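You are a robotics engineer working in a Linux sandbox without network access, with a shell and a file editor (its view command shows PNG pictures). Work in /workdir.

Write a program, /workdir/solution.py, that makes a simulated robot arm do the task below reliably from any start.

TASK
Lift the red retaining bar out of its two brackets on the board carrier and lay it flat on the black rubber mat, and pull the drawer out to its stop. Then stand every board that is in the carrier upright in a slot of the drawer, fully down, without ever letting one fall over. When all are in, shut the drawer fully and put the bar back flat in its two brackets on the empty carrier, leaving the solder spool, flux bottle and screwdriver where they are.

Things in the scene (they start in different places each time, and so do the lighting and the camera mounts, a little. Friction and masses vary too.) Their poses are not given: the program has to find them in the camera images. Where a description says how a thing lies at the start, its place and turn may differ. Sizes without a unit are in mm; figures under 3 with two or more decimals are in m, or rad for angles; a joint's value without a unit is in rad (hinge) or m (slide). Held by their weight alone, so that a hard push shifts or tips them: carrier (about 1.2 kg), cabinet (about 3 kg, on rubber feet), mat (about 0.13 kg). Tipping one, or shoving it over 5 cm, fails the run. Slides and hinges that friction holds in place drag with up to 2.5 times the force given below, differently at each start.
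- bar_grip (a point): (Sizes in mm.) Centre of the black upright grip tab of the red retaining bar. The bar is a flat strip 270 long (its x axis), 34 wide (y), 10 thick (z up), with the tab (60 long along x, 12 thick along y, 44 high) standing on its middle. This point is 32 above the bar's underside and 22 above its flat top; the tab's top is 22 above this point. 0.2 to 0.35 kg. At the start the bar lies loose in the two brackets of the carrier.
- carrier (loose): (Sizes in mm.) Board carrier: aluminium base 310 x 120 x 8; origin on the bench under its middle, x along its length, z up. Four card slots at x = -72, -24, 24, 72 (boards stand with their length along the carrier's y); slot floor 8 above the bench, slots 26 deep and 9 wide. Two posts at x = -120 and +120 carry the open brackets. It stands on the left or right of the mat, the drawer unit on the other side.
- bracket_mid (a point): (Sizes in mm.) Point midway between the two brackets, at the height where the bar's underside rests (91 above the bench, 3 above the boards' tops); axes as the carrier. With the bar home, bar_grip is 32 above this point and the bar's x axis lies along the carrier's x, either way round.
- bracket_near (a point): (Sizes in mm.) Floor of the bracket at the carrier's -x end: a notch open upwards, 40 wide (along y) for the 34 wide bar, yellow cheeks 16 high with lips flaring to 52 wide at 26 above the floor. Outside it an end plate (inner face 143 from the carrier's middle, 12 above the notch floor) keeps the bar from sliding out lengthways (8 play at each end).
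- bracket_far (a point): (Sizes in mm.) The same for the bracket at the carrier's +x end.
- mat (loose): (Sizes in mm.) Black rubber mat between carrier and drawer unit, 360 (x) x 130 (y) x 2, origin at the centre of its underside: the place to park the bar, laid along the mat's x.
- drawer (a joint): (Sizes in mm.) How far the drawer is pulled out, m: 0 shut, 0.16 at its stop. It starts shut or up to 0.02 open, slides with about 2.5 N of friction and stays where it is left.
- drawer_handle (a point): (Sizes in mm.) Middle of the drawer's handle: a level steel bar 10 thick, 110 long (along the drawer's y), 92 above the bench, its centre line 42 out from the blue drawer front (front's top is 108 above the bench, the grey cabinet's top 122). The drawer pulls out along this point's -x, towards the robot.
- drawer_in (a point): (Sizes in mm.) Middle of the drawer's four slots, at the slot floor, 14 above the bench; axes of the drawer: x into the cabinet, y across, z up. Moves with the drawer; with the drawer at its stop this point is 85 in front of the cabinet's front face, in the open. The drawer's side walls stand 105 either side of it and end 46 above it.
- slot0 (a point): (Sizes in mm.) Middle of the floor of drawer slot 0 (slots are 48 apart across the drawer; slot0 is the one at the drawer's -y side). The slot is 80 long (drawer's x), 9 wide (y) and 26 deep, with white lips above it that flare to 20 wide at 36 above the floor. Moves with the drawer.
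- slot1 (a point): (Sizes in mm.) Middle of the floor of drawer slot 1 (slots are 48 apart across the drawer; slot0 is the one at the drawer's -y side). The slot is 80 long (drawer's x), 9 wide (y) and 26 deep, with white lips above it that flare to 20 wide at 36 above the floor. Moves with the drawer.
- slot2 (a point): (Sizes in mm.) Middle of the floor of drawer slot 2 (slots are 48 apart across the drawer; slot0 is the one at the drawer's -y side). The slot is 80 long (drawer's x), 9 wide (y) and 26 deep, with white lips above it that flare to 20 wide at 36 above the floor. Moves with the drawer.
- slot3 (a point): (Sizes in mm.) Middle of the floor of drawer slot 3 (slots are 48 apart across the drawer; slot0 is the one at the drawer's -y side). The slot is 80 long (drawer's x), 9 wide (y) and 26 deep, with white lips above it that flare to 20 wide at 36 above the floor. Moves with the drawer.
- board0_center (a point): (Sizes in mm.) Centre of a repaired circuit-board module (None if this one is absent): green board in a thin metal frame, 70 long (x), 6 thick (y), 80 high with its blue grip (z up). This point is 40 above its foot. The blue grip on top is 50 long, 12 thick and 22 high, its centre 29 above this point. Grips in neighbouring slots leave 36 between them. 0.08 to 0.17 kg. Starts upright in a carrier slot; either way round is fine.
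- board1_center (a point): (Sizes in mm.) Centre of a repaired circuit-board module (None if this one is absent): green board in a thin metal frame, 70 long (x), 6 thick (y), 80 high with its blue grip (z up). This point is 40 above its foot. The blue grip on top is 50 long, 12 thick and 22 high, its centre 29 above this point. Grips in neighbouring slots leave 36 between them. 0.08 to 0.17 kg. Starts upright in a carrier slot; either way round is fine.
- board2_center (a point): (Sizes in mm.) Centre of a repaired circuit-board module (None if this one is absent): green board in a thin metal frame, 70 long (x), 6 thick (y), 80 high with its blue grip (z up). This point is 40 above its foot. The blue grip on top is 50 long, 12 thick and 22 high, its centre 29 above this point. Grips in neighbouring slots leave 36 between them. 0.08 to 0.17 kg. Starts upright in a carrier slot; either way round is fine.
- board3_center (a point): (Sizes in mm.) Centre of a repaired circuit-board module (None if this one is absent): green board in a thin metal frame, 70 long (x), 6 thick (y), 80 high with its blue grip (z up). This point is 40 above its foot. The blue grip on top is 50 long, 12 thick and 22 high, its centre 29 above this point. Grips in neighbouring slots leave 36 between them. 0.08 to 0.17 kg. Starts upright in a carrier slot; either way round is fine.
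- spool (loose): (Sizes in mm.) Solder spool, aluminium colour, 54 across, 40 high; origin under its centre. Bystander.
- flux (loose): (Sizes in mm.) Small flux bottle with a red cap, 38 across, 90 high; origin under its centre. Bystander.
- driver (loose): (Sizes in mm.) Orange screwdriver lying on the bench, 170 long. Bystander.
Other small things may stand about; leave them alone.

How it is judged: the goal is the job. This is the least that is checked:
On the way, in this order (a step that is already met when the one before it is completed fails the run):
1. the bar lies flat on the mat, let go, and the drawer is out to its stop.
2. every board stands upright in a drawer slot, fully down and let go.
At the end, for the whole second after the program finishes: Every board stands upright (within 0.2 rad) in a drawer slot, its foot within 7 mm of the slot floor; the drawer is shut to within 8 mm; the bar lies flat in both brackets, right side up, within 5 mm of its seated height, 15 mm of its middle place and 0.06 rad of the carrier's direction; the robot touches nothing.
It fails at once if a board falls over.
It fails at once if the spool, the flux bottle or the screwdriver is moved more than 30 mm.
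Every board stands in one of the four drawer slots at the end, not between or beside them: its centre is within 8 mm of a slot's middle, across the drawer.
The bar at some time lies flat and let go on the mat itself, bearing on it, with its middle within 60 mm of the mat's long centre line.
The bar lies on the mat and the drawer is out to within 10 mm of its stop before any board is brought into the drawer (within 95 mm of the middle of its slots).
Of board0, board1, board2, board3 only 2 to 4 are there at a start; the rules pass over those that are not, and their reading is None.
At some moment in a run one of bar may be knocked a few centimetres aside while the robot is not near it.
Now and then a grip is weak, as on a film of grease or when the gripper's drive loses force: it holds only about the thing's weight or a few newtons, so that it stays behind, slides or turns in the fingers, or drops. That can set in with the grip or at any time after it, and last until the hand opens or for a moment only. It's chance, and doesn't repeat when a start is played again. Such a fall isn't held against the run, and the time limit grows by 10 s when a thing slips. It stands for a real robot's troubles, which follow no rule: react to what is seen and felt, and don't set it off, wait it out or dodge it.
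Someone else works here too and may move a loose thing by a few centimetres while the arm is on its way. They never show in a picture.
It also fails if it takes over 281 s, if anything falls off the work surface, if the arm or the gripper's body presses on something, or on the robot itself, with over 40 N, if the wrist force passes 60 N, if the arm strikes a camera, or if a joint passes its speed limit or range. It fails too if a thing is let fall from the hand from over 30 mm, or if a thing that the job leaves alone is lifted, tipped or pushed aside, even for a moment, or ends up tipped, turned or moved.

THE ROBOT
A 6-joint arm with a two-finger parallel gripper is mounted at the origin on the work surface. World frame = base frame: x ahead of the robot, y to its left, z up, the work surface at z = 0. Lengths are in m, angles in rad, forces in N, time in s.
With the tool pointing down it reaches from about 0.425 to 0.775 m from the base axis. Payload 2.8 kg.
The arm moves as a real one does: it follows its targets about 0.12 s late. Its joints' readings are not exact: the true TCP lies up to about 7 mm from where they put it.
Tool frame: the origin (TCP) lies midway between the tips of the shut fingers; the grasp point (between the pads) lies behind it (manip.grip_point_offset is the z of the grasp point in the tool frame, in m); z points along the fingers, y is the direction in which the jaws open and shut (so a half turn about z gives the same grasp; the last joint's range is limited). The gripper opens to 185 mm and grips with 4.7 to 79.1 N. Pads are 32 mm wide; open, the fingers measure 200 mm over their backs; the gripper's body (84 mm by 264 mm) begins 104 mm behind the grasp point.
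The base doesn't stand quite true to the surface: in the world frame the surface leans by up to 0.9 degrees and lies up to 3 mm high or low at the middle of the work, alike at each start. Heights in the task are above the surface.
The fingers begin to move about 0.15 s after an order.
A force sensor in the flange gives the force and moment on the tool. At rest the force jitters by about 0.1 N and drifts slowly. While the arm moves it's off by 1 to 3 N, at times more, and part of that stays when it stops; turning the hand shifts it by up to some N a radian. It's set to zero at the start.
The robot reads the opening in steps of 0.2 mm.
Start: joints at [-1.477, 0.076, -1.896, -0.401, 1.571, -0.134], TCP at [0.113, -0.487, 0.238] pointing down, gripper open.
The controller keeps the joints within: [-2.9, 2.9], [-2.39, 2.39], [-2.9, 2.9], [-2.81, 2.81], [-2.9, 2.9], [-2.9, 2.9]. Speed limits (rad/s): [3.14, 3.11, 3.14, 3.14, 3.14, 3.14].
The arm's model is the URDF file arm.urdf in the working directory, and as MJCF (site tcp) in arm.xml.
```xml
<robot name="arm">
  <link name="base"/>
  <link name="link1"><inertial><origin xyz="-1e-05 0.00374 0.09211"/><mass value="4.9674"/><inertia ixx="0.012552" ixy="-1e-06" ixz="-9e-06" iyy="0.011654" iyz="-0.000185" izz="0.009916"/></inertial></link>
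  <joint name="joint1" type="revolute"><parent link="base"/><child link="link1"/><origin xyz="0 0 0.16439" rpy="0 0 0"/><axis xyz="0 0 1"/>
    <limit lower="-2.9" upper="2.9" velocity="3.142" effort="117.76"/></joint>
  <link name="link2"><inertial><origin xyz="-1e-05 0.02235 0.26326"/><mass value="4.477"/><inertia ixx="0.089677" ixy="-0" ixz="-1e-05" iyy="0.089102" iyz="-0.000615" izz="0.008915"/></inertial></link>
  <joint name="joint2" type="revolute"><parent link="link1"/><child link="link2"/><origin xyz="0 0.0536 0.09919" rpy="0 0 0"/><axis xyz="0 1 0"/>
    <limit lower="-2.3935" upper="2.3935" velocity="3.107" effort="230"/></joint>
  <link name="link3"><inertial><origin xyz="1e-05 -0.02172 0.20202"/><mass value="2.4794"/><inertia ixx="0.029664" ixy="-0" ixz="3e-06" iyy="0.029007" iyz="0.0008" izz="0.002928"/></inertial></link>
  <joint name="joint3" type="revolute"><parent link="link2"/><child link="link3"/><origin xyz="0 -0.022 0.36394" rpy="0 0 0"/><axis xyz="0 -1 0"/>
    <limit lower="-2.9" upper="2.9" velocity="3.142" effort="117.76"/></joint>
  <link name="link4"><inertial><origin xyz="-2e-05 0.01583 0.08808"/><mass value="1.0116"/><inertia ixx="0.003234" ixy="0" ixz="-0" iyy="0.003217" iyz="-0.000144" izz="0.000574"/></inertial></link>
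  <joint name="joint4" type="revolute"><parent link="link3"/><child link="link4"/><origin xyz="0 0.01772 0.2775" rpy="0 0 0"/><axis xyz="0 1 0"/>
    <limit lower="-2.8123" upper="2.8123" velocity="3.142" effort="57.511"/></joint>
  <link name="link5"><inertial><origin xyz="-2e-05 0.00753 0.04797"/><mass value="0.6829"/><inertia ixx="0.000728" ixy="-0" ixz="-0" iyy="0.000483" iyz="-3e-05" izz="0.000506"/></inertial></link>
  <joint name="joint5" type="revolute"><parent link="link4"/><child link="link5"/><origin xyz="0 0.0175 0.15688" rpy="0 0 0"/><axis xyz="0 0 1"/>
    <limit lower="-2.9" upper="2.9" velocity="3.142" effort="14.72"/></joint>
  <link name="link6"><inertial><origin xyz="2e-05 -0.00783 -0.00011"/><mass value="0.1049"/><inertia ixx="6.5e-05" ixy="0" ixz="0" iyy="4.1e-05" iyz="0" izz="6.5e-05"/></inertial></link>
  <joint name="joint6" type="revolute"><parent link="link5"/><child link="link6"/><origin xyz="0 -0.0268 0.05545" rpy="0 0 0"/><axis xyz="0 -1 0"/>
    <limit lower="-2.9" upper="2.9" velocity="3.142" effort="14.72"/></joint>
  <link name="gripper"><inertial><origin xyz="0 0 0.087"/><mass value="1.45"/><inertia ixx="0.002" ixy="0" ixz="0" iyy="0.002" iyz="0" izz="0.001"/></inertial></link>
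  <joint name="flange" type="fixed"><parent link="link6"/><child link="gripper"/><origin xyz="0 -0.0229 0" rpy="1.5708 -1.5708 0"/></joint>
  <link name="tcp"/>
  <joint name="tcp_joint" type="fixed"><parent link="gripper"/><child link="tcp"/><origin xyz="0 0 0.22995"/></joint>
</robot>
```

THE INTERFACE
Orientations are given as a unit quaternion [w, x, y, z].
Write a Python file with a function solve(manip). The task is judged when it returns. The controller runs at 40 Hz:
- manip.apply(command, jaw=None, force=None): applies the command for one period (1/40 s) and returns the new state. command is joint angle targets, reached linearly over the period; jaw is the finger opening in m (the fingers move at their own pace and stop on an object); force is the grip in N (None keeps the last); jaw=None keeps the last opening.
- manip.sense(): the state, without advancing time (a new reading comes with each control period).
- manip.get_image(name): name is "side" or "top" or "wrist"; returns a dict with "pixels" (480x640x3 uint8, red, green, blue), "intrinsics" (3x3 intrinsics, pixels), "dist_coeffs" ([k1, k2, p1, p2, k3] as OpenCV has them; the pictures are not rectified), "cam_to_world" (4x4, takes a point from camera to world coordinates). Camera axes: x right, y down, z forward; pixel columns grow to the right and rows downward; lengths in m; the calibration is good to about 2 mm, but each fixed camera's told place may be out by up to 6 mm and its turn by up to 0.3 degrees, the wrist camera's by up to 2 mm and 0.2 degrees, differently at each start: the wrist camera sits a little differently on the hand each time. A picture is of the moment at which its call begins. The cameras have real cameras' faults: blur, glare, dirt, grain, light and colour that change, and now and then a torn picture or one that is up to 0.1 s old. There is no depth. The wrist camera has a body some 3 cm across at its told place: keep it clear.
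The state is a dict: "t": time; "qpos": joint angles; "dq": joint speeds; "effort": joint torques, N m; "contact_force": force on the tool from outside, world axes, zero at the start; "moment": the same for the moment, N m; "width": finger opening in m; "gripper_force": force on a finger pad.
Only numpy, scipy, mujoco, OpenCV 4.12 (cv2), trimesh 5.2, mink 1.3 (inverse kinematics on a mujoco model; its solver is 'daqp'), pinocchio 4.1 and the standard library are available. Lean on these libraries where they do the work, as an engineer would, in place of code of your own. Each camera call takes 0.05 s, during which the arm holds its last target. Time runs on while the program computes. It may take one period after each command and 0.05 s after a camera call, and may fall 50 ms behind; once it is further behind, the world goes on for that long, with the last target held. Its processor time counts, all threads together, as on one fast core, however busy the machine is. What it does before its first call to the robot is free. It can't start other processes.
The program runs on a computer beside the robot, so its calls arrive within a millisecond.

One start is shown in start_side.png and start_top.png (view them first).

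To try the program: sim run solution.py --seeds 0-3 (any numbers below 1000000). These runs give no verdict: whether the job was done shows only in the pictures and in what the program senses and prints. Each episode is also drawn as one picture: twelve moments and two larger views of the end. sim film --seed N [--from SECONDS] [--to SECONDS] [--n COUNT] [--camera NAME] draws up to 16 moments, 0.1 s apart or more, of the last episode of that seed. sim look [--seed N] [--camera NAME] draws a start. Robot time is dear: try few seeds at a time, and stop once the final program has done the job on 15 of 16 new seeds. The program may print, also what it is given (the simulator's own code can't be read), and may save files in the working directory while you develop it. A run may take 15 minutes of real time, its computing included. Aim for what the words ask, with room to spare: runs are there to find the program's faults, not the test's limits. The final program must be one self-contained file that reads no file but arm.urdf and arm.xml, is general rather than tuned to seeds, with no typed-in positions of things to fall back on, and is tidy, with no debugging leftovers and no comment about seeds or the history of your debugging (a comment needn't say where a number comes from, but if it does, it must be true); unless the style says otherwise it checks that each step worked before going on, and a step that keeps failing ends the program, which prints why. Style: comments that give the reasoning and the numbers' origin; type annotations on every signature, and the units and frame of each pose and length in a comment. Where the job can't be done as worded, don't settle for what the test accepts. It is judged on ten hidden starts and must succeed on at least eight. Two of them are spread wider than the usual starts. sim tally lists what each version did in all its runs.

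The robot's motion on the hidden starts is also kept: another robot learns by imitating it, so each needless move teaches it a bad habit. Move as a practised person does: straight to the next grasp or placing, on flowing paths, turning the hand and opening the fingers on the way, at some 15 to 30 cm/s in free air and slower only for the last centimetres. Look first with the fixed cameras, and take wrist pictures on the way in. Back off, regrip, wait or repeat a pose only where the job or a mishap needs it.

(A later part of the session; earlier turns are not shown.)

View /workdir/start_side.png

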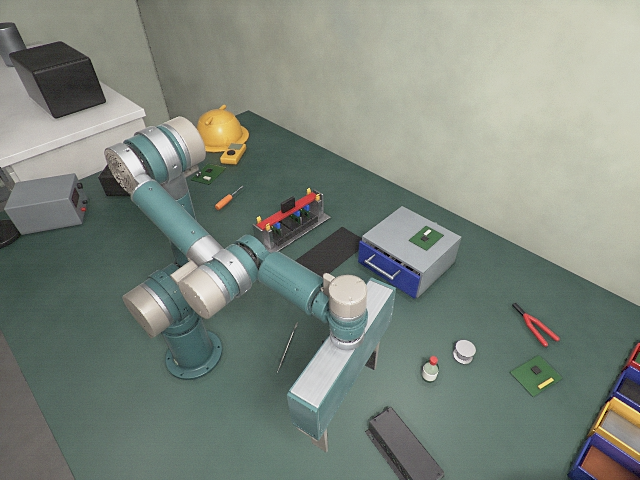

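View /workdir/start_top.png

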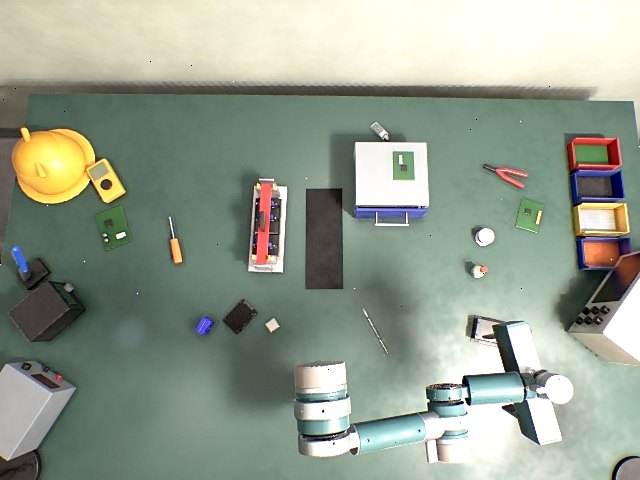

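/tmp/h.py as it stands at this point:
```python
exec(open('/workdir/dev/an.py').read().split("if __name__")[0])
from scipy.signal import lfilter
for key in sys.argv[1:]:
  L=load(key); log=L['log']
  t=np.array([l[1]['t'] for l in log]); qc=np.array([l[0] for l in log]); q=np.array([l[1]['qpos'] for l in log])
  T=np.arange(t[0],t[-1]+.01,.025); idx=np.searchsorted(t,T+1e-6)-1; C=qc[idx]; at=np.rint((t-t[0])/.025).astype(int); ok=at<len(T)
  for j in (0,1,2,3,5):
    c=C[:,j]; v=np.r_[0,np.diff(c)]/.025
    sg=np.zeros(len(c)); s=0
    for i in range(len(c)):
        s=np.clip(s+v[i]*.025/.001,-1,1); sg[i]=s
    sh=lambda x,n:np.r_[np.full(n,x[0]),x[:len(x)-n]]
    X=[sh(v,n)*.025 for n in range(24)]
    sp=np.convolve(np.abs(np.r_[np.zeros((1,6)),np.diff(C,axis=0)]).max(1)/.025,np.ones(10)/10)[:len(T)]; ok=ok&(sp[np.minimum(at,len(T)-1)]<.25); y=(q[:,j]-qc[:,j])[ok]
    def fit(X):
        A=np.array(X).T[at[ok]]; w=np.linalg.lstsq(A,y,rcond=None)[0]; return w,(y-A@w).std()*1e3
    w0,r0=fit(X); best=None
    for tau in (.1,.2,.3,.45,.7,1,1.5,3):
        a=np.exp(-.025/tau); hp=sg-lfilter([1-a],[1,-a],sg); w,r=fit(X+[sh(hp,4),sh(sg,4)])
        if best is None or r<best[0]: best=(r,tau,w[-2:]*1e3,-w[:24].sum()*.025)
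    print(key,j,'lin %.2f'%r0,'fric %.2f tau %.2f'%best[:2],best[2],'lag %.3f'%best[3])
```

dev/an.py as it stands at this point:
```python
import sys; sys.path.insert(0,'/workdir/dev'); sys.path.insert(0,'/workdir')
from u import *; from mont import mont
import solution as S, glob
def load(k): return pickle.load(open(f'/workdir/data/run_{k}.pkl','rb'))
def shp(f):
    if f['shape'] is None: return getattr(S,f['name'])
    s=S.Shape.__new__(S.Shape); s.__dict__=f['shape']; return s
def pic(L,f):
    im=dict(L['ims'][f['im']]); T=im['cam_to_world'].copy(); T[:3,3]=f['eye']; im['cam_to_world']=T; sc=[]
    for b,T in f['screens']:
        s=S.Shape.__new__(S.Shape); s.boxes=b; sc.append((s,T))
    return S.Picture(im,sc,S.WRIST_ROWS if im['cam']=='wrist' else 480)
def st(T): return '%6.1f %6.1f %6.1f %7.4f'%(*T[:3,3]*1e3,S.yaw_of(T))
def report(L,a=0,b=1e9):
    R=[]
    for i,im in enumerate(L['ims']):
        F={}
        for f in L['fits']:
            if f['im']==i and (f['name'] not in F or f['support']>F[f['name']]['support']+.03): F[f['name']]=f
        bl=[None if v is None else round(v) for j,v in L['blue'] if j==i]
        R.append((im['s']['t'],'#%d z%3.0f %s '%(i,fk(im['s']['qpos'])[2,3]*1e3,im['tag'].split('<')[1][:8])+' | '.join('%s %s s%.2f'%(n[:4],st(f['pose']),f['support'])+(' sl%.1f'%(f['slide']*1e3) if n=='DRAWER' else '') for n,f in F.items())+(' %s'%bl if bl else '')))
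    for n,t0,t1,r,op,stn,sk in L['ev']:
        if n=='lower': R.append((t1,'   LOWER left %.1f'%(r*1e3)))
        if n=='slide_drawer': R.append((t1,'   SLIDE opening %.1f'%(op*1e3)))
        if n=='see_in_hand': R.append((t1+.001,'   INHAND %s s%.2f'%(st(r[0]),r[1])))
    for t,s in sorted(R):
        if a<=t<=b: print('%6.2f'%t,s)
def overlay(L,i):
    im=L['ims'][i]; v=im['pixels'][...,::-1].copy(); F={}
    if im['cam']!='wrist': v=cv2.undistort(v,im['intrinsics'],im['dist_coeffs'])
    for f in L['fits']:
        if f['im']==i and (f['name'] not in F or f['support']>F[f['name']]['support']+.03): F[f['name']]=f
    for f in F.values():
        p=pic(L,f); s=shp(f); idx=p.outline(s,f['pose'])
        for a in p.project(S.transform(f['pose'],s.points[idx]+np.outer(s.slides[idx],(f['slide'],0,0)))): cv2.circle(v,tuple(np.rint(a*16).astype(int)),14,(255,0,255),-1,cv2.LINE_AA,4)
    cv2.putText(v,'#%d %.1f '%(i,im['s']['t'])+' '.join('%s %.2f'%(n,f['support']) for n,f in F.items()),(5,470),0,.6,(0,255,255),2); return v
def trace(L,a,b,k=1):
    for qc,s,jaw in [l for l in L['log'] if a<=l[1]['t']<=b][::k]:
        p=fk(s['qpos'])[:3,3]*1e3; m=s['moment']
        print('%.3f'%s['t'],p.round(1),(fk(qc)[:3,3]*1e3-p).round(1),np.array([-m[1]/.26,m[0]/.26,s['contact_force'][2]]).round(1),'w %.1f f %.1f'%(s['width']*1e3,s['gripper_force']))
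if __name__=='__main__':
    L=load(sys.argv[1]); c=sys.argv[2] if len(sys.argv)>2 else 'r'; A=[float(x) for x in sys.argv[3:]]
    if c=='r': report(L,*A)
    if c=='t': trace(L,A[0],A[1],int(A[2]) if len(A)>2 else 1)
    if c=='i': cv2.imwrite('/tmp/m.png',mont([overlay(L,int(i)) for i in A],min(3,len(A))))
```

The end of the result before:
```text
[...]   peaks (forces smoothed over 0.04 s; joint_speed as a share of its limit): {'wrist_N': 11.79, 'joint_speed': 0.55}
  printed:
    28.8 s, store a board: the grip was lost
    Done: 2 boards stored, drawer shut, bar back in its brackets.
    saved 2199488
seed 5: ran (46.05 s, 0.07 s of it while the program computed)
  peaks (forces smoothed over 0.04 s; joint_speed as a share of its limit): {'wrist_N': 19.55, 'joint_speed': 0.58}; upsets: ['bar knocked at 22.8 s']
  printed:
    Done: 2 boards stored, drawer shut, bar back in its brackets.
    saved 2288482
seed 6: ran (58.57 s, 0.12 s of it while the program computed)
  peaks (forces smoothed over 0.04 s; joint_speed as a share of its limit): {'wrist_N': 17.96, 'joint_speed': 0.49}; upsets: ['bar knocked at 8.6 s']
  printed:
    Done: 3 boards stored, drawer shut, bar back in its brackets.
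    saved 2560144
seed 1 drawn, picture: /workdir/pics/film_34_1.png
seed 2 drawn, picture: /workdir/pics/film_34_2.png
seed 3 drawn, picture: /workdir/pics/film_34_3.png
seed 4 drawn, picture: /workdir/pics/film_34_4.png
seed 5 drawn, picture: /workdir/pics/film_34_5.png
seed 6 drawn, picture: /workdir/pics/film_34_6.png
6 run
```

```bash
cd /workdir; python dev/an.py 2303217; python dev/an.py 2303217 t 19.8 21.5 2;  python dev/an.py 2199488 r 22 36; python dev/an.py 2199488 t 27 29.3 2; python dev/an.py 2303217 i 14 15 16 17 18 19
```

View /tmp/m.png

```text
  0.09 #0 z238 attempt BAR  538.2 -286.6   90.7 -0.1187 s0.95 | MAT  525.4 -114.3    0.4  0.0294 s1.00 | DRAW  725.9  152.4   -0.6 -0.1396 s0.97 sl-0.3 | CARR  536.9 -284.8   -0.9 -0.1263 s0.98
  2.25 #1 z231 home_in CARR  527.9 -281.8   -6.0 -0.1229 s0.85 | BAR  530.5 -283.6   84.1 -0.1155 s0.98 [39, 41, -5, 52]
  2.42 #2 z211 home_in CARR  527.8 -281.7   -8.0 -0.1257 s0.86 | BAR  530.2 -283.5   82.9 -0.1182 s0.99 [38, 43, -4, 52]
  4.00 #3 z109 see_in_h BAR  530.3 -283.7   80.0 -0.1187 s0.96
  4.00    INHAND    0.2   -0.1  -28.7 -0.0004 s0.96
  4.50 #4 z122 see_in_h BAR  530.0 -283.6   93.2 -0.1186 s1.00
  4.50    INHAND    0.2   -0.2  -28.5 -0.0002 s1.00
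  5.58 #5 z170 home_in MAT  525.6 -120.5   -3.0  0.0372 s0.97
  5.75 #6 z146 home_in MAT  525.6 -120.5   -3.0  0.0302 s0.97
  7.30    LOWER left -3.0
  8.10 #7 z 64 check BAR  527.8 -121.1   -1.1  0.0311 s1.00
  9.72 #8 z191 home_in DRAW  717.1  155.5   -6.7 -0.1404 s0.89 sl-1.6
  9.90 #9 z175 home_in DRAW  717.0  155.4   -5.7 -0.1374 s0.89 sl-0.2
 10.07 #10 z153 home_in DRAW  717.3  155.3   -5.0 -0.1372 s0.79 sl-0.5
 13.38    SLIDE opening 160.0
 15.45 #11 z180 attempt DRAW  575.7  175.1   -4.8 -0.1393 s0.90 sl2.0
 15.83 #12 z161 home_in CARR  529.1 -280.5  -11.2 -0.1249 s0.89 | BOAR  457.6 -274.0    0.1 -1.6954 s0.99 [71, 79, 2, 83]
 16.01 #13 z143 home_in CARR  529.2 -280.5  -10.4 -0.1245 s0.93 | BOAR  457.8 -273.5   -1.1 -1.6955 s1.00 [70, 79, -2, 82]
 17.38 #14 z 61 see_in_h BOAR  457.6 -273.5   -0.7 -1.6952 s1.00
 17.38    INHAND    0.3    0.0  -61.4 -0.0000 s1.00
 17.88 #15 z 74 see_in_h BOAR  457.8 -273.6   12.6 -1.6952 s1.00
 17.88    INHAND    0.3    0.0  -61.6 -0.0000 s1.00
 20.13 #16 z205 home_in DRAW  564.3  176.5   -1.2 -0.1378 s0.76 sl0.9
 20.31 #17 z181 home_in DRAW  564.2  175.1   -1.2 -0.1350 s0.89 sl0.7
 21.26    LOWER left 26.1
 22.06 #18 z187 home_in DRAW  564.2  175.0   -1.1 -0.1353 s0.88 sl0.8
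 22.23 #19 z178 home_in DRAW  564.2  175.0   -1.2 -0.1348 s0.85 sl0.5
 24.08    LOWER left -3.6
 24.41 #20 z 70 check BOAR  556.3  102.4   12.8 -0.1451 s0.98
 26.43 #21 z165 home_in CARR  528.6 -280.7  -11.3 -0.1261 s0.77 | BOAR  505.5 -276.6   -2.4 -1.6945 s1.00 [6, 79, -1, 87]
 26.61 #22 z145 home_in CARR  528.3 -280.5   -9.8 -0.1244 s0.76 | BOAR  505.5 -276.8   -2.4 -1.6922 s1.00 [8, 84, -2, 87]
 27.98 #23 z 60 see_in_h BOAR  504.6 -276.7   -1.6 -1.6951 s1.00
 27.98    INHAND   -0.2   -0.0  -61.2  0.0000 s1.00
 28.48 #24 z 73 see_in_h BOAR  504.4 -276.5   11.3 -1.6951 s1.00
 28.48    INHAND   -0.2   -0.0  -61.2  0.0000 s1.00
 30.88 #25 z206 home_in DRAW  563.9  175.9   -3.7 -0.1341 s0.76 sl0.8
 31.06 #26 z182 home_in DRAW  564.0  175.7   -3.9 -0.1382 s0.87 sl0.6
 32.93    LOWER left -4.0
 33.26 #27 z 70 check BOAR  562.4  151.4   12.8 -0.1439 s0.98
 35.48 #28 z165 home_in CARR  527.3 -280.3   -8.0 -0.1285 s0.80 | BOAR  599.9 -291.1   -2.3 -1.6962 s1.00 [0, 6, 6, 80]
 35.66 #29 z143 home_in CARR  527.7 -279.9   -8.5 -0.1269 s0.90 | BOAR  599.8 -291.3   -1.8 -1.6960 s1.00 [7, 8, -1, 74]
 37.03 #30 z 60 see_in_h BOAR  598.4 -291.1   -1.1 -1.6978 s1.00
 37.03    INHAND    0.1   -0.1  -61.1 -0.0000 s1.00
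 37.53 #31 z 73 see_in_h BOAR  598.4 -291.1   12.2 -1.6978 s1.00
 37.53    INHAND    0.1   -0.1  -61.1 -0.0000 s1.00
 40.13 #32 z206 home_in DRAW  563.4  175.8   -4.5 -0.1340 s0.94 sl1.0
 40.31 #33 z182 home_in DRAW  563.6  175.7   -4.4 -0.1387 s0.90 sl0.7
 41.91    LOWER left 0.4
 42.23 #34 z 72 check BOAR  566.8  199.3   10.1 -0.1398 s0.99
 43.96 #35 z186 home_in DRAW  562.5  175.6   -1.3 -0.1325 s0.77 sl0.0
 44.13 #36 z172 home_in DRAW  563.0  176.0   -3.0 -0.1296 s0.74 sl0.0
 47.61    SLIDE opening 0.0
 48.03 #37 z100 check DRAW  724.1  155.1   -3.8 -0.1343 s0.89 sl-0.2
 49.68 #38 z143 home_in BAR  573.2 -152.9   -1.0  0.0294 s1.00
 49.86 #39 z120 home_in BAR  573.3 -152.9   -1.0  0.0340 s1.00
 50.03 #40 z109 home_in BAR  573.6 -152.9   -0.9  0.0309 s1.00
 50.21 #41 z120 home_in BAR  574.4 -152.8   -0.7  0.0254 s1.00
 50.38 #42 z113 home_in BAR  572.8 -152.8   -2.4  0.0330 s0.99
 50.56 #43 z 91 home_in BAR  572.8 -152.8   -4.0  0.0334 s1.00
 51.98 #44 z 22 see_in_h BAR  573.0 -152.8   -6.6  0.0335 s1.00
 51.98    INHAND    0.3   -0.0  -28.3  0.0000 s1.00
 52.48 #45 z 35 see_in_h BAR  573.0 -152.9    7.4  0.0318 s1.00
 52.48    INHAND    0.4   -0.1  -27.7 -0.0016 s1.00
 53.83 #46 z215 home_in CARR  525.5 -282.7   -6.9 -0.1214 s0.78
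 54.01 #47 z198 home_in CARR  526.0 -281.5   -8.4 -0.1275 s0.87
 55.33    LOWER left 1.0
 56.11 #48 z146 check BAR  527.3 -282.4   82.6 -0.1272 s1.00
19.808 [534.5  23.5 236. ] [ 9.  33.  -8.8] [-0.1  0.1 -0.6] w 11.9 f 20.0
19.858 [538.   36.8 233.6] [  8.8  32.5 -10.6] [ 0.1  0.1 -1.4] w 11.9 f 20.0
19.908 [541.5  49.9 230.6] [  8.2  31.3 -13.1] [-0.   0.  -1.3] w 11.9 f 20.0
19.958 [545.   62.6 226.8] [  4.8  28.4 -18.8] [ 0.   0.2 -1.4] w 11.9 f 20.0
20.008 [548.1  74.4 221.5] [  3.7  23.7 -20.9] [0.3 0.3 1. ] w 11.9 f 20.0
20.058 [550.8  84.6 215.3] [  2.2  17.8 -22. ] [-0.   0.6  0.1] w 11.9 f 20.0
20.108 [553.6  92.5 208.9] [ -0.   11.8 -22.6] [ 0.2  0.7 -0.3] w 11.9 f 20.0
20.208 [555.9 100.8 193.9] [ -2.1   4.1 -19.9] [ 0.4  0.4 -1.4] w 11.9 f 20.0
20.258 [555.5 102.  186.9] [ -1.6   2.9 -18.8] [-0.2  0.2 -1.3] w 11.9 f 20.0
20.308 [556.  102.4 181.2] [ -2.1   2.6 -21.9] [ 0.   0.1 -0.2] w 11.9 f 20.0
20.408 [556.2 102.4 169.1] [ -2.4   2.6 -18.6] [-0.3 -0.1 -2.2] w 11.9 f 20.0
20.458 [556.4 102.4 163.7] [ -2.7   2.5 -19.2] [-0.  -0.1 -0. ] w 11.9 f 20.0
20.508 [556.8 102.4 158.2] [ -3.1   2.2 -19.5] [ 0.  -0.1 -1. ] w 11.9 f 20.0
20.558 [556.8 102.4 152.2] [ -3.1   1.8 -19.3] [-0.  -0.  -0.6] w 11.9 f 20.0
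20.608 [556.7 102.4 146.2] [ -3.    1.4 -18.7] [-0.  -0.1 -0.6] w 11.9 f 20.0
20.658 [556.5 102.4 140.2] [ -2.9   1.2 -17.6] [-0.  -0.1 -0.4] w 11.9 f 20.0
20.708 [556.3 102.4 134.5] [ -2.7   1.1 -16. ] [-0.  -0.1 -1.4] w 11.9 f 20.0
20.758 [556.1 102.4 129.3] [ -2.5   1.  -14.1] [-0.  -0.1 -0.6] w 11.9 f 20.0
20.808 [556.  102.4 124.9] [ -2.3   1.  -12.3] [-0.1 -0.1 -1.4] w 11.9 f 20.0
20.858 [556.  102.4 121.1] [ -2.3   1.1 -10.9] [ 0.  -0.1 -1.2] w 11.9 f 20.0
20.908 [555.8 102.4 117.5] [-2.1  1.1 -9.8] [-0.1 -0.1 -0.3] w 11.9 f 20.0
20.958 [555.5 102.4 114.1] [-1.8  1.1 -8.9] [-0.1 -0.1 -0.7] w 11.9 f 20.0
21.008 [555.3 102.3 110.9] [-1.5  1.2 -8.1] [-0.  -0.  -0.2] w 11.9 f 20.0
21.058 [555.1 102.3 107.8] [-1.2  1.2 -7.5] [-0.1 -0.1 -0.6] w 11.9 f 20.0
21.108 [554.9 102.3 104.9] [-1.   1.2 -7.1] [-0.1 -0.1 -0.3] w 11.9 f 20.0
21.158 [554.7 102.3 102. ] [-0.8  1.3 -6.7] [ 0.  -0.  -1.3] w 11.9 f 20.0
21.208 [554.6 102.3  99.2] [-0.7  1.3 -6.3] [ 0.  -0.  -0.1] w 11.9 f 20.0
21.258 [554.9 102.9  96.9] [-0.9  0.9 -6.5] [-0.3  5.7  4.9] w 11.9 f 20.1
21.308 [554.8 103.3  94.5] [ 1.7 -0.5  5. ] [ 1.2  3.7 -0.2] w 11.9 f 20.0
21.358 [554.3 103.3  93.8] [ 2.1 -0.5  6.5] [1.9 4.5 1.1] w 11.9 f 20.0
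21.408 [553.5 103.3  93.9] [ 2.7 -0.5  8.8] [ 1.7  6.  -2.5] w 11.9 f 20.1
21.458 [553.2 103.3  95.3] [ 3.  -0.5 12.3] [ 1.   6.5 -2.7] w 11.9 f 20.1
 22.10 #16 z182 home_in DRAW  506.1  337.2   -1.0 -0.0951 s0.91 sl1.0
 23.60    LOWER left 1.3
 23.93 #17 z 73 check BOAR  498.4  265.8   10.3 -0.0997 s1.00
 26.60 #18 z166 home_in CARR  513.5 -296.6   -9.8 -0.1293 s0.85 | BOAR  586.1 -306.6   -1.8 -1.6916 s1.00 [-5, -5, -5, 95]
 26.77 #19 z145 home_in CARR  513.5 -296.0  -11.3 -0.1280 s0.92 | BOAR  586.1 -306.7   -2.5 -1.6954 s1.00 [-5, -5, -5, 94]
 28.15 #20 z 59 see_in_h BOAR  584.7 -306.6   -1.8 -1.6986 s1.00
 28.15    INHAND    0.1    0.2  -61.0  0.0001 s1.00
 28.65 #21 z 73 see_in_h BOAR  584.5 -306.5   -1.7 -1.6987 s1.00
 28.65    INHAND    0.1    0.1  -74.2 -0.0000 s1.00
 29.75 #22 z151 home_in CARR  512.8 -296.1  -10.7 -0.1289 s0.98 | BOAR  584.8 -306.4   -2.6 -1.6868 s1.00 [-5, -5, -5, 95]
 29.93 #23 z143 home_in CARR  512.9 -295.7  -11.3 -0.1284 s0.89 | BOAR  585.0 -306.4   -2.6 -1.6901 s1.00 [-5, -5, -5, 95]
 31.52 #24 z 59 see_in_h BOAR  583.7 -306.2   -2.2 -1.6990 s1.00
 31.53    INHAND    0.2    0.0  -61.1  0.0001 s1.00
 32.02 #25 z 73 see_in_h BOAR  583.8 -306.3   11.6 -1.6991 s1.00
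 32.03    INHAND    0.2   -0.0  -61.2  0.0000 s1.00
 35.10 #26 z203 home_in DRAW  505.2  342.0   -6.4 -0.0891 s0.81 sl2.5
 35.27 #27 z182 home_in DRAW  505.6  337.5   -3.1 -0.0967 s0.92 sl1.5
 35.45 #28 z161 home_in DRAW  505.9  337.5   -2.9 -0.0953 s0.91 sl1.1
27.000 [ 587.6 -303.6  117.4] [ -3.3  -2.2 -17.7] [-0.1  0.2  0.5] w 38.0 f 0.0
27.050 [ 587.5 -303.7  111.4] [ -3.3  -2.2 -17. ] [-0.1  0.2  0.8] w 38.0 f 0.0
27.100 [ 587.3 -303.9  105.5] [ -3.1  -2.2 -15.8] [-0.1  0.1 -0. ] w 38.0 f 0.0
27.150 [ 587.1 -304.1  100. ] [ -3.   -2.1 -14.4] [-0.1  0.2  0.3] w 38.0 f 0.0
27.200 [ 586.9 -304.3   94.8] [ -2.8  -1.9 -13. ] [-0.1  0.2 -0. ] w 38.0 f 0.0
27.250 [ 586.5 -304.6   89.8] [ -2.3  -1.6 -11.5] [-0.1  0.1  0.4] w 38.0 f 0.0
27.300 [ 586.  -304.9   85.2] [ -1.8  -1.4 -10.3] [-0.1  0.2  0.2] w 38.0 f 0.0
27.350 [ 585.6 -305.2   80.9] [-1.4 -1.1 -9.5] [-0.1  0.1  0.6] w 38.0 f 0.0
27.400 [ 585.4 -305.5   77.1] [-1.1 -0.8 -9. ] [-0.1  0.1 -0.6] w 38.0 f 0.0
27.450 [ 585.2 -305.8   73.3] [-0.9 -0.5 -8.5] [-0.1  0.1  0. ] w 38.0 f 0.0
27.500 [ 585.  -306.    69.7] [-0.6 -0.3 -7.4] [-0.   0.2  0.4] w 38.0 f 0.0
27.550 [ 584.7 -306.1   66.2] [-0.4 -0.3 -5.7] [-0.1  0.2  0.5] w 38.0 f 0.0
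27.600 [ 584.5 -306.1   63.2] [-0.1 -0.3 -3.6] [-0.1  0.2  0.1] w 38.0 f 0.0
27.650 [ 584.3 -306.1   60.9] [ 0.1 -0.3 -1.7] [-0.1  0.2 -0. ] w 38.0 f 0.0
27.700 [ 584.2 -306.1   59.5] [ 0.3 -0.3 -0.4] [-0.1  0.1  0. ] w 38.0 f 0.0
27.750 [ 584.2 -306.2   59.1] [ 0.2 -0.2  0.1] [-0.1  0.1 -0.1] w 38.0 f 0.0
27.800 [ 584.4 -306.3   59.1] [ 0.1 -0.1  0.1] [-0.1  0.1  0.2] w 38.0 f 0.0
27.850 [ 584.5 -306.4   59.2] [-0. -0.  0.] [-0.1  0.1  0.2] w 38.0 f 0.0
27.900 [ 584.5 -306.4   59.2] [-0. -0.  0.] [-0.1  0.1  0.3] w 36.6 f 0.0
27.950 [ 584.5 -306.4   59.2] [-0.  -0.1  0. ] [-0.   0.1  0.3] w 30.4 f 0.0
28.000 [ 584.5 -306.4   59.2] [ 0.  -0.1  0.1] [-0.   0.2  0.3] w 22.1 f 0.0
28.050 [ 584.5 -306.4   59.2] [ 0.  -0.1  0.1] [0.6 0.1 0.1] w 13.1 f 0.3
28.100 [ 584.5 -306.4   59.3] [-0.  -0.1  0. ] [ 0.  -0.   1.1] w 11.9 f 20.0
28.150 [ 584.5 -306.4   59.3] [ 0.  -0.1  0. ] [ 0.1 -0.1  1.2] w 11.9 f 20.0
28.250 [ 584.5 -306.4   59.3] [-0.1 -0.   0.6] [ 0.1 -0.1  1.2] w 11.9 f 20.0
28.300 [ 584.5 -306.4   59.2] [ 0.6 -0.5  2.9] [-0.   0.1  0.4] w 12.1 f 9.5
28.350 [ 584.5 -306.4   59.2] [ 1.6 -1.1  5.2] [-0.1  0.1  0.4] w 12.1 f 8.3
28.400 [ 584.3 -306.2   59.1] [ 1.7 -1.2  7.3] [ 0.3 -0.1  0.8] w 12.1 f 8.2
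28.450 [ 583.8 -305.9   59.5] [ 2.1 -1.5  9.6] [ 2.6 -0.1 -1.6] w 12.1 f 8.2
28.500 [ 583.7 -305.8   61.3] [ 2.1 -1.4 10.9] [ 1.1 -0.  -2.2] w 12.1 f 8.2
28.550 [ 583.8 -306.    64.3] [ 1.8 -1.2 11.2] [-0.3  0.1 -1.4] w 12.1 f 8.2
28.600 [ 584.1 -306.2   68.2] [ 1.4 -0.9 10.6] [-0.3  0.1 -1.1] w 11.9 f 8.2
28.650 [ 584.6 -306.5   72.6] [ 0.9 -0.5 11.7] [-0.2  0.1 -0.2] w 11.9 f 8.2
28.750 [ 585.5 -307.1   81.4] [ -1.7   1.1 -10.5] [-0.4  0.4  1.8] w 7.0 f 0.0
28.800 [ 586.3 -307.6   82.1] [0.1 0.  1.1] [ 0.1  0.  -1.3] w 2.4 f 0.0
28.850 [ 586.1 -307.4   81.8] [ 0.2 -0.1  1.2] [-0.1  0.2  0. ] w 0.8 f 0.0
28.900 [ 585.8 -307.3   81.7] [ 0.4 -0.2  1.2] [-0.1  0.2 -0.5] w 0.4 f 0.0
28.950 [ 586.  -307.4   82. ] [ 0.2 -0.   0.8] [-0.1  0.2  0.3] w 4.6 f 0.0
29.000 [ 586.1 -307.6   82.3] [0.1 0.2 0.4] [-0.1  0.1 -0.1] w 12.1 f 0.0
29.050 [ 586.  -307.5   82.2] [0.1 0.2 0.4] [-0.1  0.1  0.1] w 20.9 f 0.0
29.100 [ 585.9 -307.5   82.2] [0.1 0.1 0.3] [-0.1  0.2  0. ] w 29.9 f 0.0
29.150 [ 585.9 -307.5   82.1] [0.1 0.1 0.4] [-0.   0.2 -0.4] w 35.2 f 0.0
29.200 [ 585.9 -307.5   82.1] [0.  0.2 1.3] [-0.   0.2 -0.2] w 37.0 f 0.0
29.250 [ 585.7 -307.3   82. ] [0.2 0.  4. ] [-0.   0.1 -1. ] w 37.6 f 0.0
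29.300 [ 585.2 -307.    82.3] [ 0.7 -0.3  8.6] [-0.1  0.2 -0.9] w 37.8 f 0.0
```

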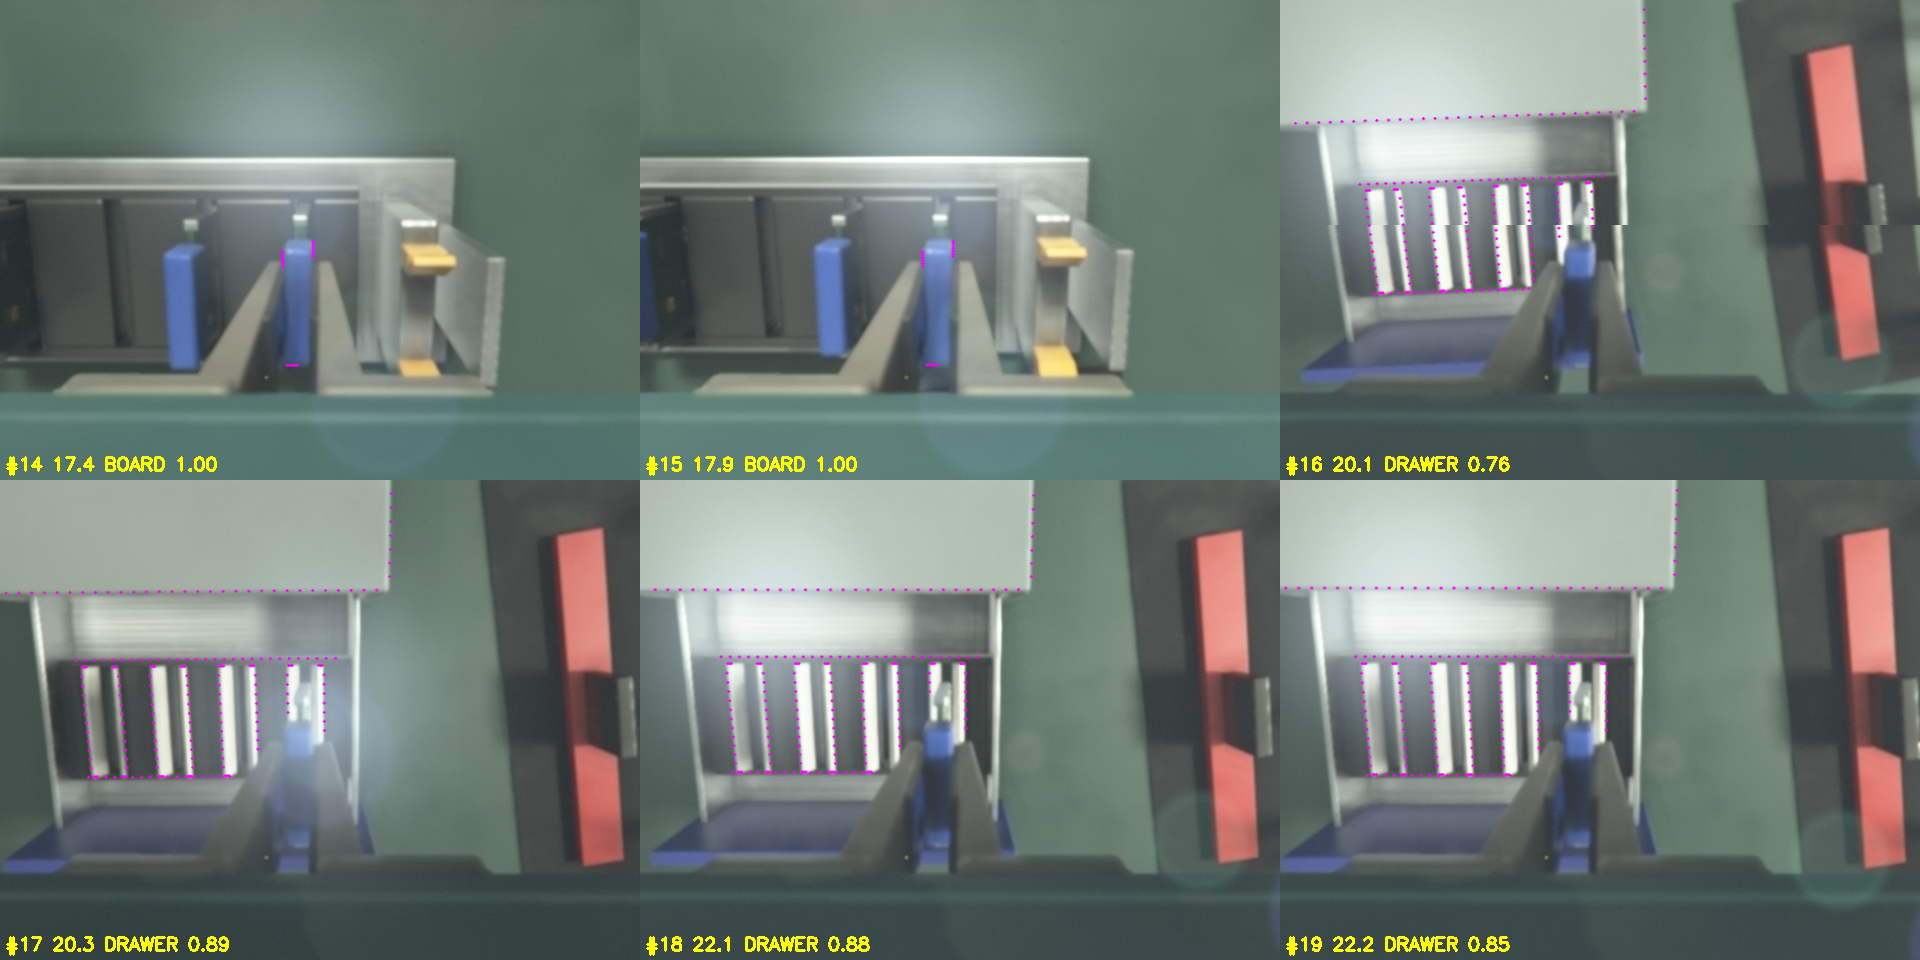

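```bash
cd /workdir; cat > dev/sum.py <<'E'
exec(open('/workdir/dev/an.py').read().split("if __name__")[0])
for key in sys.argv[1:]:
    L=load(key); log=L['log']; t=np.array([l[1]['t'] for l in log])
    F=np.array([[-l[1]['moment'][1]/.26,l[1]['moment'][0]/.26,l[1]['contact_force'][2]] for l in log]); P=np.array([fk(l[1]['qpos'])[:3,3] for l in log])*1e3
    o=[]; last=None
    for n,t0,t1,r,op,stn,sk in L['ev']:
        if n=='home_in': last=r
        if n=='lower':
            k=(t>t0+.3)&(t<=t1+.2); f=F[k]-F[k][:4].mean(0); z=P[k,2]-last[2]*1e3; m=(z<38)&(z>r*1e3+1.5)
            e=(P[k,:2]-last[:2]*1e3)[m] if m.any() else np.zeros((1,2))
            o.append('L%.1f lat%.1f e%.1f fz%.0f'%(r*1e3,np.linalg.norm(f[m,:2],axis=1).max() if m.any() else -1,np.linalg.norm(e,axis=1).max(),f[:,2].max()))
    print(key,' | '.join(o),'skew %.1f'%(np.median(sk)*1e3))
    best={}
    for f in L['fits']: best[f['im'],f['name']]=max(best.get((f['im'],f['name']),0),f['support'])
    bl=np.array([v for _,v in L['blue'] if v is not None])
    print('    minsup',{n:round(min(v for (i,m),v in best.items() if m==n),2) for n in sorted({m for _,m in best})},'blue',bl[bl<28].max().round() if (bl<28).any() else None,bl[bl>=28].min().round(),'looks',[sum(a<i['s']['t']<=b for i in L['ims']) for n,a,b,*_ in L['ev'] if n=='home_in'])
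E
python dev/sum.py 2188933 2303217 2433513 2199488 2288482 2560144; python - <<'E'
exec(open('/workdir/dev/an.py').read().split("if __name__")[0])
for key in (2188933,2433513):
  L=load(key)
  for n,t0,t1,*_ in L['ev']:
    if n=='slide_drawer': trace(L,t1-2.3,t1,4); print()
E
```

```text
2188933 L-2.7 lat0.2 e3.1 fz17 | L-2.1 lat0.2 e2.2 fz10 | L-0.3 lat0.1 e1.5 fz9 | L0.3 lat0.1 e2.1 fz4 | L-0.9 lat0.1 e1.6 fz11 skew 2.1
    minsup {'BAR': 0.8, 'BOARD': 0.94, 'CARRIER': 0.69, 'DRAWER': 0.39, 'MAT': 1.0} blue 7.0 31.0 looks [2, 2, 2, 2, 2, 2, 2, 2, 2, 2, 5, 2]
2303217 L-3.0 lat0.2 e3.3 fz21 | L26.1 lat0.1 e1.7 fz6 | L-3.6 lat1.0 e0.4 fz9 | L-4.0 lat0.1 e1.5 fz7 | L0.4 lat0.2 e1.6 fz8 | L1.0 lat0.1 e0.8 fz8 skew -0.0
    minsup {'BAR': 0.95, 'BOARD': 0.98, 'CARRIER': 0.76, 'DRAWER': 0.74, 'MAT': 0.97} blue 8.0 38.0 looks [2, 2, 3, 2, 2, 2, 2, 2, 2, 2, 2, 6, 2]
2433513 L-8.0 lat0.1 e3.4 fz3 | L1.7 lat0.1 e0.5 fz9 | L1.7 lat0.2 e2.0 fz9 | L1.4 lat0.1 e2.1 fz8 | L0.6 lat0.1 e1.9 fz7 | L14.1 lat0.2 e2.1 fz23 skew 0.1
    minsup {'BAR': 0.9, 'BOARD': 0.82, 'CARRIER': 0.8, 'DRAWER': 0.79, 'MAT': 0.89} blue 3.0 64.0 looks [2, 4, 2, 2, 4, 2, 2, 3, 2, 2, 2, 2, 5, 2]
2199488 L-1.5 lat0.1 e2.7 fz14 | L1.3 lat0.2 e1.5 fz6 | L0.1 lat0.2 e1.7 fz9 | L4.0 lat0.1 e0.8 fz12 skew 0.3
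    minsup {'BAR': 0.91, 'BOARD': 1.0, 'CARRIER': 0.8, 'DRAWER': 0.79, 'MAT': 1.0} blue -5.0 75.0 looks [2, 2, 2, 2, 2, 2, 2, 3, 2, 2, 2]
2288482 L1.1 lat0.2 e3.1 fz22 | L3.5 lat0.2 e1.8 fz10 | L2.9 lat0.2 e2.0 fz10 | L3.5 lat0.2 e1.2 fz16 skew -0.5
    minsup {'BAR': 0.96, 'BOARD': 0.88, 'CARRIER': 0.78, 'DRAWER': 0.69, 'MAT': 1.0} blue 1.0 85.0 looks [2, 2, 2, 2, 2, 2, 2, 2, 5, 2]
2560144 L-0.4 lat0.1 e3.5 fz19 | L-1.5 lat3.6 e1.7 fz10 | L-0.7 lat0.1 e1.1 fz9 | L0.5 lat0.1 e0.9 fz9 | L1.1 lat0.1 e0.7 fz9 skew 0.2
    minsup {'BAR': 0.9, 'BOARD': 0.85, 'CARRIER': 0.8, 'DRAWER': 0.48, 'MAT': 1.0} blue 8.0 66.0 looks [2, 2, 2, 2, 2, 2, 2, 2, 2, 2, 5, 2]
12.908 [ 451.3 -202.4   89.4] [-1.5  0.9 -9.9] [-0.2  0.3  0.1] w 38.0 f 0.0
13.008 [ 450.4 -201.9   81.4] [-0.5  0.3 -6.1] [-0.2  0.3  0.7] w 38.0 f 0.0
13.108 [ 449.7 -201.4   75.8] [ 0.1 -0.1 -1.7] [-0.1  0.2 -0.1] w 38.0 f 0.0
13.208 [ 449.7 -201.4   74. ] [ 0.2 -0.1  0.1] [-0.1  0.3  0.5] w 38.0 f 0.0
13.308 [ 450.1 -201.7   74.2] [-0.2  0.1 -0.2] [-0.1  0.2  0.5] w 38.0 f 0.0
13.408 [ 450.1 -201.7   74.3] [-0.2  0.1 -0.2] [-0.1  0.3  0.3] w 26.3 f 0.0
13.508 [ 450.3 -201.7   74.4] [-0.4  0.1 -0.3] [-1.4 -0.5 -1.2] w 9.6 f 14.7
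13.608 [ 450.2 -201.7   74.3] [-0.3  0.   0. ] [ 1.  -0.1  1.6] w 9.6 f 15.0
13.708 [ 450.2 -201.7   74.3] [-2.6 -0.1  1. ] [ 2.6 -0.3  0.5] w 9.6 f 15.0
13.808 [ 448.3 -201.7   74.3] [-10.1   0.2   0.8] [5.9 0.8 0.3] w 9.6 f 15.0
13.908 [ 440.3 -201.5   74.3] [-16.4   0.4   0.7] [6.  1.1 1.3] w 9.6 f 15.0
14.008 [ 427.1 -201.2   74.4] [-18.2   0.6   0.5] [5.4 0.7 2.7] w 9.6 f 15.0
14.108 [ 412.1 -200.8   74.5] [-18.3   0.7   0.4] [5.2 0.5 3.3] w 9.6 f 15.0
14.208 [ 397.1 -200.4   74.6] [-18.2   0.7   0.4] [5.2 0.2 3.7] w 9.6 f 15.0
14.308 [ 382.  -200.1   74.7] [-18.1   0.8   0.4] [ 5.2 -0.2  2.6] w 9.6 f 15.0
14.408 [ 366.9 -199.7   74.7] [-18.1   0.9   0.3] [ 5.2 -0.6  2.3] w 9.6 f 15.0
14.508 [ 351.9 -199.4   74.8] [-18.    0.9   0.2] [ 5.2 -0.5  1.5] w 9.6 f 15.0
14.608 [ 336.9 -199.    74.9] [-16.9   1.    0.1] [ 5.  -0.6  3.1] w 9.6 f 15.0
14.708 [ 323.1 -198.6   74.9] [-11.9   0.8   0.2] [ 4.3 -2.   2.7] w 9.6 f 15.0
14.808 [ 313.4 -198.4   74.9] [-5.8  0.5  0.3] [ 3.9 -2.8  1.6] w 9.6 f 15.0
14.908 [ 309.2 -198.1   75. ] [-3.6  0.3  0.1] [10.6 -0.  -0.6] w 9.6 f 15.0
15.008 [ 308.3 -198.    75.1] [ 1.9 -0.7 -0.3] [4.6 1.1 1.3] w 9.6 f 15.0
15.108 [ 307.9 -198.3   74.6] [ 2.2 -0.3  0.2] [-0.1  0.2  0.1] w 13.7 f 0.0
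15.208 [ 308.2 -198.7   74.5] [1.7 0.1 0.3] [-0.1  0.2 -0.2] w 29.9 f 0.0

45.858 [ 310.1 -196.8   73.3] [-1.   1.2 -1.5] [-0.1  0.3  0.4] w 38.0 f 0.0
45.958 [ 309.8 -196.5   73.1] [-0.7  1.  -1.2] [-0.2  0.3  0.5] w 26.3 f 0.0
46.058 [ 309.3 -196.3   72.5] [-0.2  0.7 -0.7] [ 1.   1.  -1.4] w 9.6 f 14.6
46.158 [ 309.3 -196.3   72.4] [ 0.5  0.3 -0.3] [-0.6  1.1  3.3] w 9.6 f 15.0
46.258 [ 309.2 -196.2   72.2] [ 3.9 -0.4  0.2] [-0.9 -0.1  3.3] w 9.6 f 15.0
46.358 [ 310.6 -196.2   71.6] [11.6 -0.7  0.9] [-6.5 -0.5  4.8] w 9.6 f 15.0
46.458 [ 318.5 -196.4   71.6] [17.7 -0.9  1.2] [-6.5  1.7  6. ] w 9.6 f 15.0
46.558 [ 331.6 -196.9   71.8] [19.5 -0.8  1.5] [-5.7  4.   8. ] w 9.6 f 15.0
46.658 [ 346.6 -197.3   72.3] [19.4 -0.5  1.5] [-5.5  5.3  8.4] w 9.6 f 15.0
46.758 [ 361.  -197.5   72.4] [19.8 -0.7  1.7] [-5.5 -0.   0.4] w 9.6 f 15.0
46.858 [ 375.6 -197.8   72.4] [20.2 -0.9  1.7] [-5.6  0.5 -0.2] w 9.6 f 15.0
46.958 [ 390.4 -198.2   72.3] [20.2 -0.9  1.8] [-5.5  2.4  2.5] w 9.6 f 15.0
47.058 [ 405.3 -198.6   72.2] [20.3 -1.   2. ] [-5.4  3.4  2.6] w 9.6 f 15.0
47.158 [ 420.2 -199.    72.1] [20.3 -1.1  2.2] [-5.4  3.9  1.4] w 9.6 f 15.0
47.258 [ 435.  -199.4   72. ] [19.1 -1.   2.3] [-5.2  4.2  2.2] w 9.6 f 15.0
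47.358 [ 448.6 -199.7   72. ] [14.  -0.8  2.4] [-4.4  4.5  0.8] w 9.6 f 15.0
47.458 [ 458.  -199.9   71.9] [ 8.  -0.5  2.4] [-4.   3.9  0.6] w 9.6 f 15.0
47.558 [ 462.4 -200.    71.9] [ 5.6 -0.4  2.3] [-4.5  2.8 -0.1] w 9.6 f 15.0
47.658 [ 464.5 -200.1   71.8] [ 5.5 -0.4  2.3] [-4.9  2.6  0.3] w 9.6 f 15.0
47.758 [ 466.4 -200.1   71.8] [ 5.6 -0.4  2.3] [-5.   2.9  0.8] w 9.6 f 15.0
47.858 [ 468.2 -200.2   71.8] [ 5.5 -0.3  2.3] [-13.5   4.8   7.8] w 9.6 f 15.0
47.958 [ 468.6 -200.4   71.7] [-1.3  0.3  0.5] [-8.4  0.8  5.8] w 9.6 f 15.0
48.058 [ 468.  -199.9   71.5] [-0.6 -0.2  0.7] [-0.3  0.1  0.4] w 13.7 f 0.0
48.158 [ 467.4 -199.5   71.1] [ 0.1 -0.6  1. ] [-0.2  0.2 -0. ] w 29.9 f 0.0

12.892 [ 473.8 -176.1   77.2] [ 0.5 -0.4  0.2] [-0.1 -0.1 -1. ] w 38.0 f 0.0
12.992 [ 474.2 -176.4   77.4] [ 0.  -0.1  0.1] [-0.2  0.  -0.6] w 38.0 f 0.0
13.092 [ 474.3 -176.4   77.4] [-0.  -0.1  0.1] [-0.2  0.  -0.5] w 30.4 f 0.0
13.192 [ 474.3 -176.4   77.4] [ 0.  -0.2  0.1] [-0.2  0.  -0.6] w 13.1 f 0.0
13.292 [ 474.3 -176.4   77.4] [ 0.1 -0.2  0.2] [-2.9  0.6  1.2] w 9.6 f 15.0
13.392 [ 474.2 -176.4   77.4] [-1.2 -0.7  1.5] [-2.5  0.4  1. ] w 9.6 f 15.0
13.492 [ 473.6 -176.1   77.5] [-8.1 -0.2  1. ] [ 6.1 -3.6 -6.5] w 9.6 f 15.0
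13.592 [ 467.7 -175.2   77.5] [-15.6   0.1   0.2] [ 6.2 -3.7 -5.8] w 9.6 f 15.0
13.692 [ 456.  -174.1   77.5] [-18.8   0.5  -0.2] [ 6.  -1.6  1.1] w 9.6 f 15.0
13.792 [ 441.7 -172.6   77.6] [-19.4   0.7  -0.3] [ 5.7 -1.3  4. ] w 9.6 f 15.0
13.892 [ 426.8 -171.2   77.7] [-19.5   0.8  -0.5] [ 5.7 -1.   2.8] w 9.6 f 15.0
13.992 [ 412.  -169.7   77.8] [-19.6   0.9  -0.6] [ 5.8 -0.6  3.9] w 9.6 f 15.0
14.092 [ 397.1 -168.2   77.9] [-19.7   1.   -0.6] [ 5.8 -0.4  3.8] w 9.6 f 15.0
14.192 [ 382.1 -166.7   78. ] [-19.6   1.1  -0.5] [ 5.9 -0.4  3.5] w 9.6 f 15.0
14.292 [ 367.2 -165.2   78.1] [-19.3   1.1  -0.6] [ 5.8 -0.4  3.6] w 9.6 f 15.0
14.392 [ 352.4 -163.7   78. ] [-16.    0.8  -0.5] [ 5.2 -1.5  3.3] w 9.6 f 15.0
14.492 [ 340.4 -162.4   77.9] [-9.4  0.  -0.3] [ 4.4 -2.8  1.7] w 9.6 f 15.0
14.592 [ 333.7 -161.8   77.9] [-5.  -0.5 -0.3] [ 4.6 -2.1  1.8] w 9.6 f 15.0
14.692 [ 330.8 -161.5   77.9] [-4.2 -0.5 -0.3] [ 5.1 -1.   1.1] w 9.6 f 15.0
14.792 [ 328.8 -161.3   77.9] [-4.2 -0.5 -0.3] [ 5.2 -1.2  1.1] w 9.6 f 15.0
14.892 [ 326.9 -161.1   77.8] [-4.2 -0.5 -0.2] [ 9.  -2.7 -1.7] w 9.6 f 14.9
14.992 [ 326.3 -160.9   78. ] [ 1.6 -0.6 -0.4] [ 1.2 -0.1  3.2] w 9.6 f 15.0
15.092 [ 326.3 -160.7   77.5] [ 1.5 -0.7  0.1] [ 0.   0.  -0.9] w 13.7 f 0.0
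15.192 [ 326.7 -161.    77.7] [ 0.9 -0.4 -0. ] [-0.1 -0.1 -0.4] w 29.9 f 0.0

52.158 [ 328.6 -159.5   74.9] [-1.2  1.  -1.5] [-0.2  0.  -0.1] w 38.0 f 0.0
52.258 [ 328.4 -159.4   74.7] [-1.   0.8 -1.3] [-0.2 -0.  -0.4] w 30.4 f 0.0
52.358 [ 328.  -159.1   74.3] [-0.6  0.6 -0.9] [-0.2 -0.  -0.4] w 13.1 f 0.0
52.458 [ 327.7 -158.9   74. ] [-0.2  0.3 -0.5] [-0.5  1.1  2.2] w 9.6 f 15.0
52.558 [ 327.7 -158.9   73.8] [ 2.7 -0.5  0.2] [-0.7  0.5  2.8] w 9.6 f 15.0
52.658 [ 327.9 -158.9   73.1] [ 9.7 -1.1  1. ] [-7.   2.6  5.1] w 9.6 f 15.0
52.758 [ 333.5 -159.5   72.6] [17.3 -1.8  1.7] [-6.9  4.   6.1] w 9.6 f 15.0
52.858 [ 345.7 -160.8   72.9] [19.9 -1.8  1.8] [-6.2  6.1  6.4] w 9.6 f 15.0
52.958 [ 360.7 -162.3   73.5] [19.7 -1.5  1.7] [-5.5  6.2  8.6] w 9.6 f 15.0
53.058 [ 375.4 -163.7   73.9] [19.7 -1.4  1.8] [-5.9  2.4  2.8] w 9.6 f 15.0
53.158 [ 389.8 -165.1   73.9] [20.2 -1.6  1.8] [-6.   1.4  1. ] w 9.6 f 15.0
53.258 [ 404.4 -166.7   73.8] [20.4 -1.7  2. ] [-5.8  2.9  0.7] w 9.6 f 15.0
53.358 [ 419.2 -168.2   73.7] [20.5 -1.8  2.1] [-5.6  4.1  2. ] w 9.6 f 15.0
53.458 [ 434.  -169.7   73.6] [20.6 -1.8  2.3] [-5.6  4.6  1.8] w 9.6 f 15.0
53.558 [ 448.7 -171.1   73.5] [20.2 -1.7  2.5] [-5.6  4.7  0.9] w 9.6 f 15.0
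53.658 [ 463.  -172.6   73.4] [16.5 -1.2  2.5] [-4.8  4.9 -0.1] w 9.6 f 15.0
53.758 [ 474.2 -173.7   73.3] [10.1 -0.4  2.5] [-4.2  4.6 -1.2] w 9.6 f 15.0
53.858 [ 480.2 -174.3   73.3] [6.3 0.1 2.4] [-4.5  3.7 -0.9] w 9.6 f 15.0
53.958 [ 482.8 -174.6   73.2] [5.7 0.2 2.4] [-5.2  3.1  0.5] w 9.6 f 15.0
54.058 [ 484.7 -174.8   73.2] [5.7 0.2 2.4] [-5.2  3.3  0.6] w 9.6 f 15.0
54.158 [ 486.3 -175.1   73.1] [-1.4  0.2  0.6] [-13.6   2.4   9.1] w 9.6 f 15.0
54.258 [ 486.7 -175.2   73.2] [-1.6  0.3  0.3] [ 5.3 -2.2 -5.4] w 9.6 f 15.0
54.358 [ 485.4 -174.6   72.4] [-0.1 -0.3  1.1] [-0.2  0.  -0.5] w 17.3 f 0.0
```

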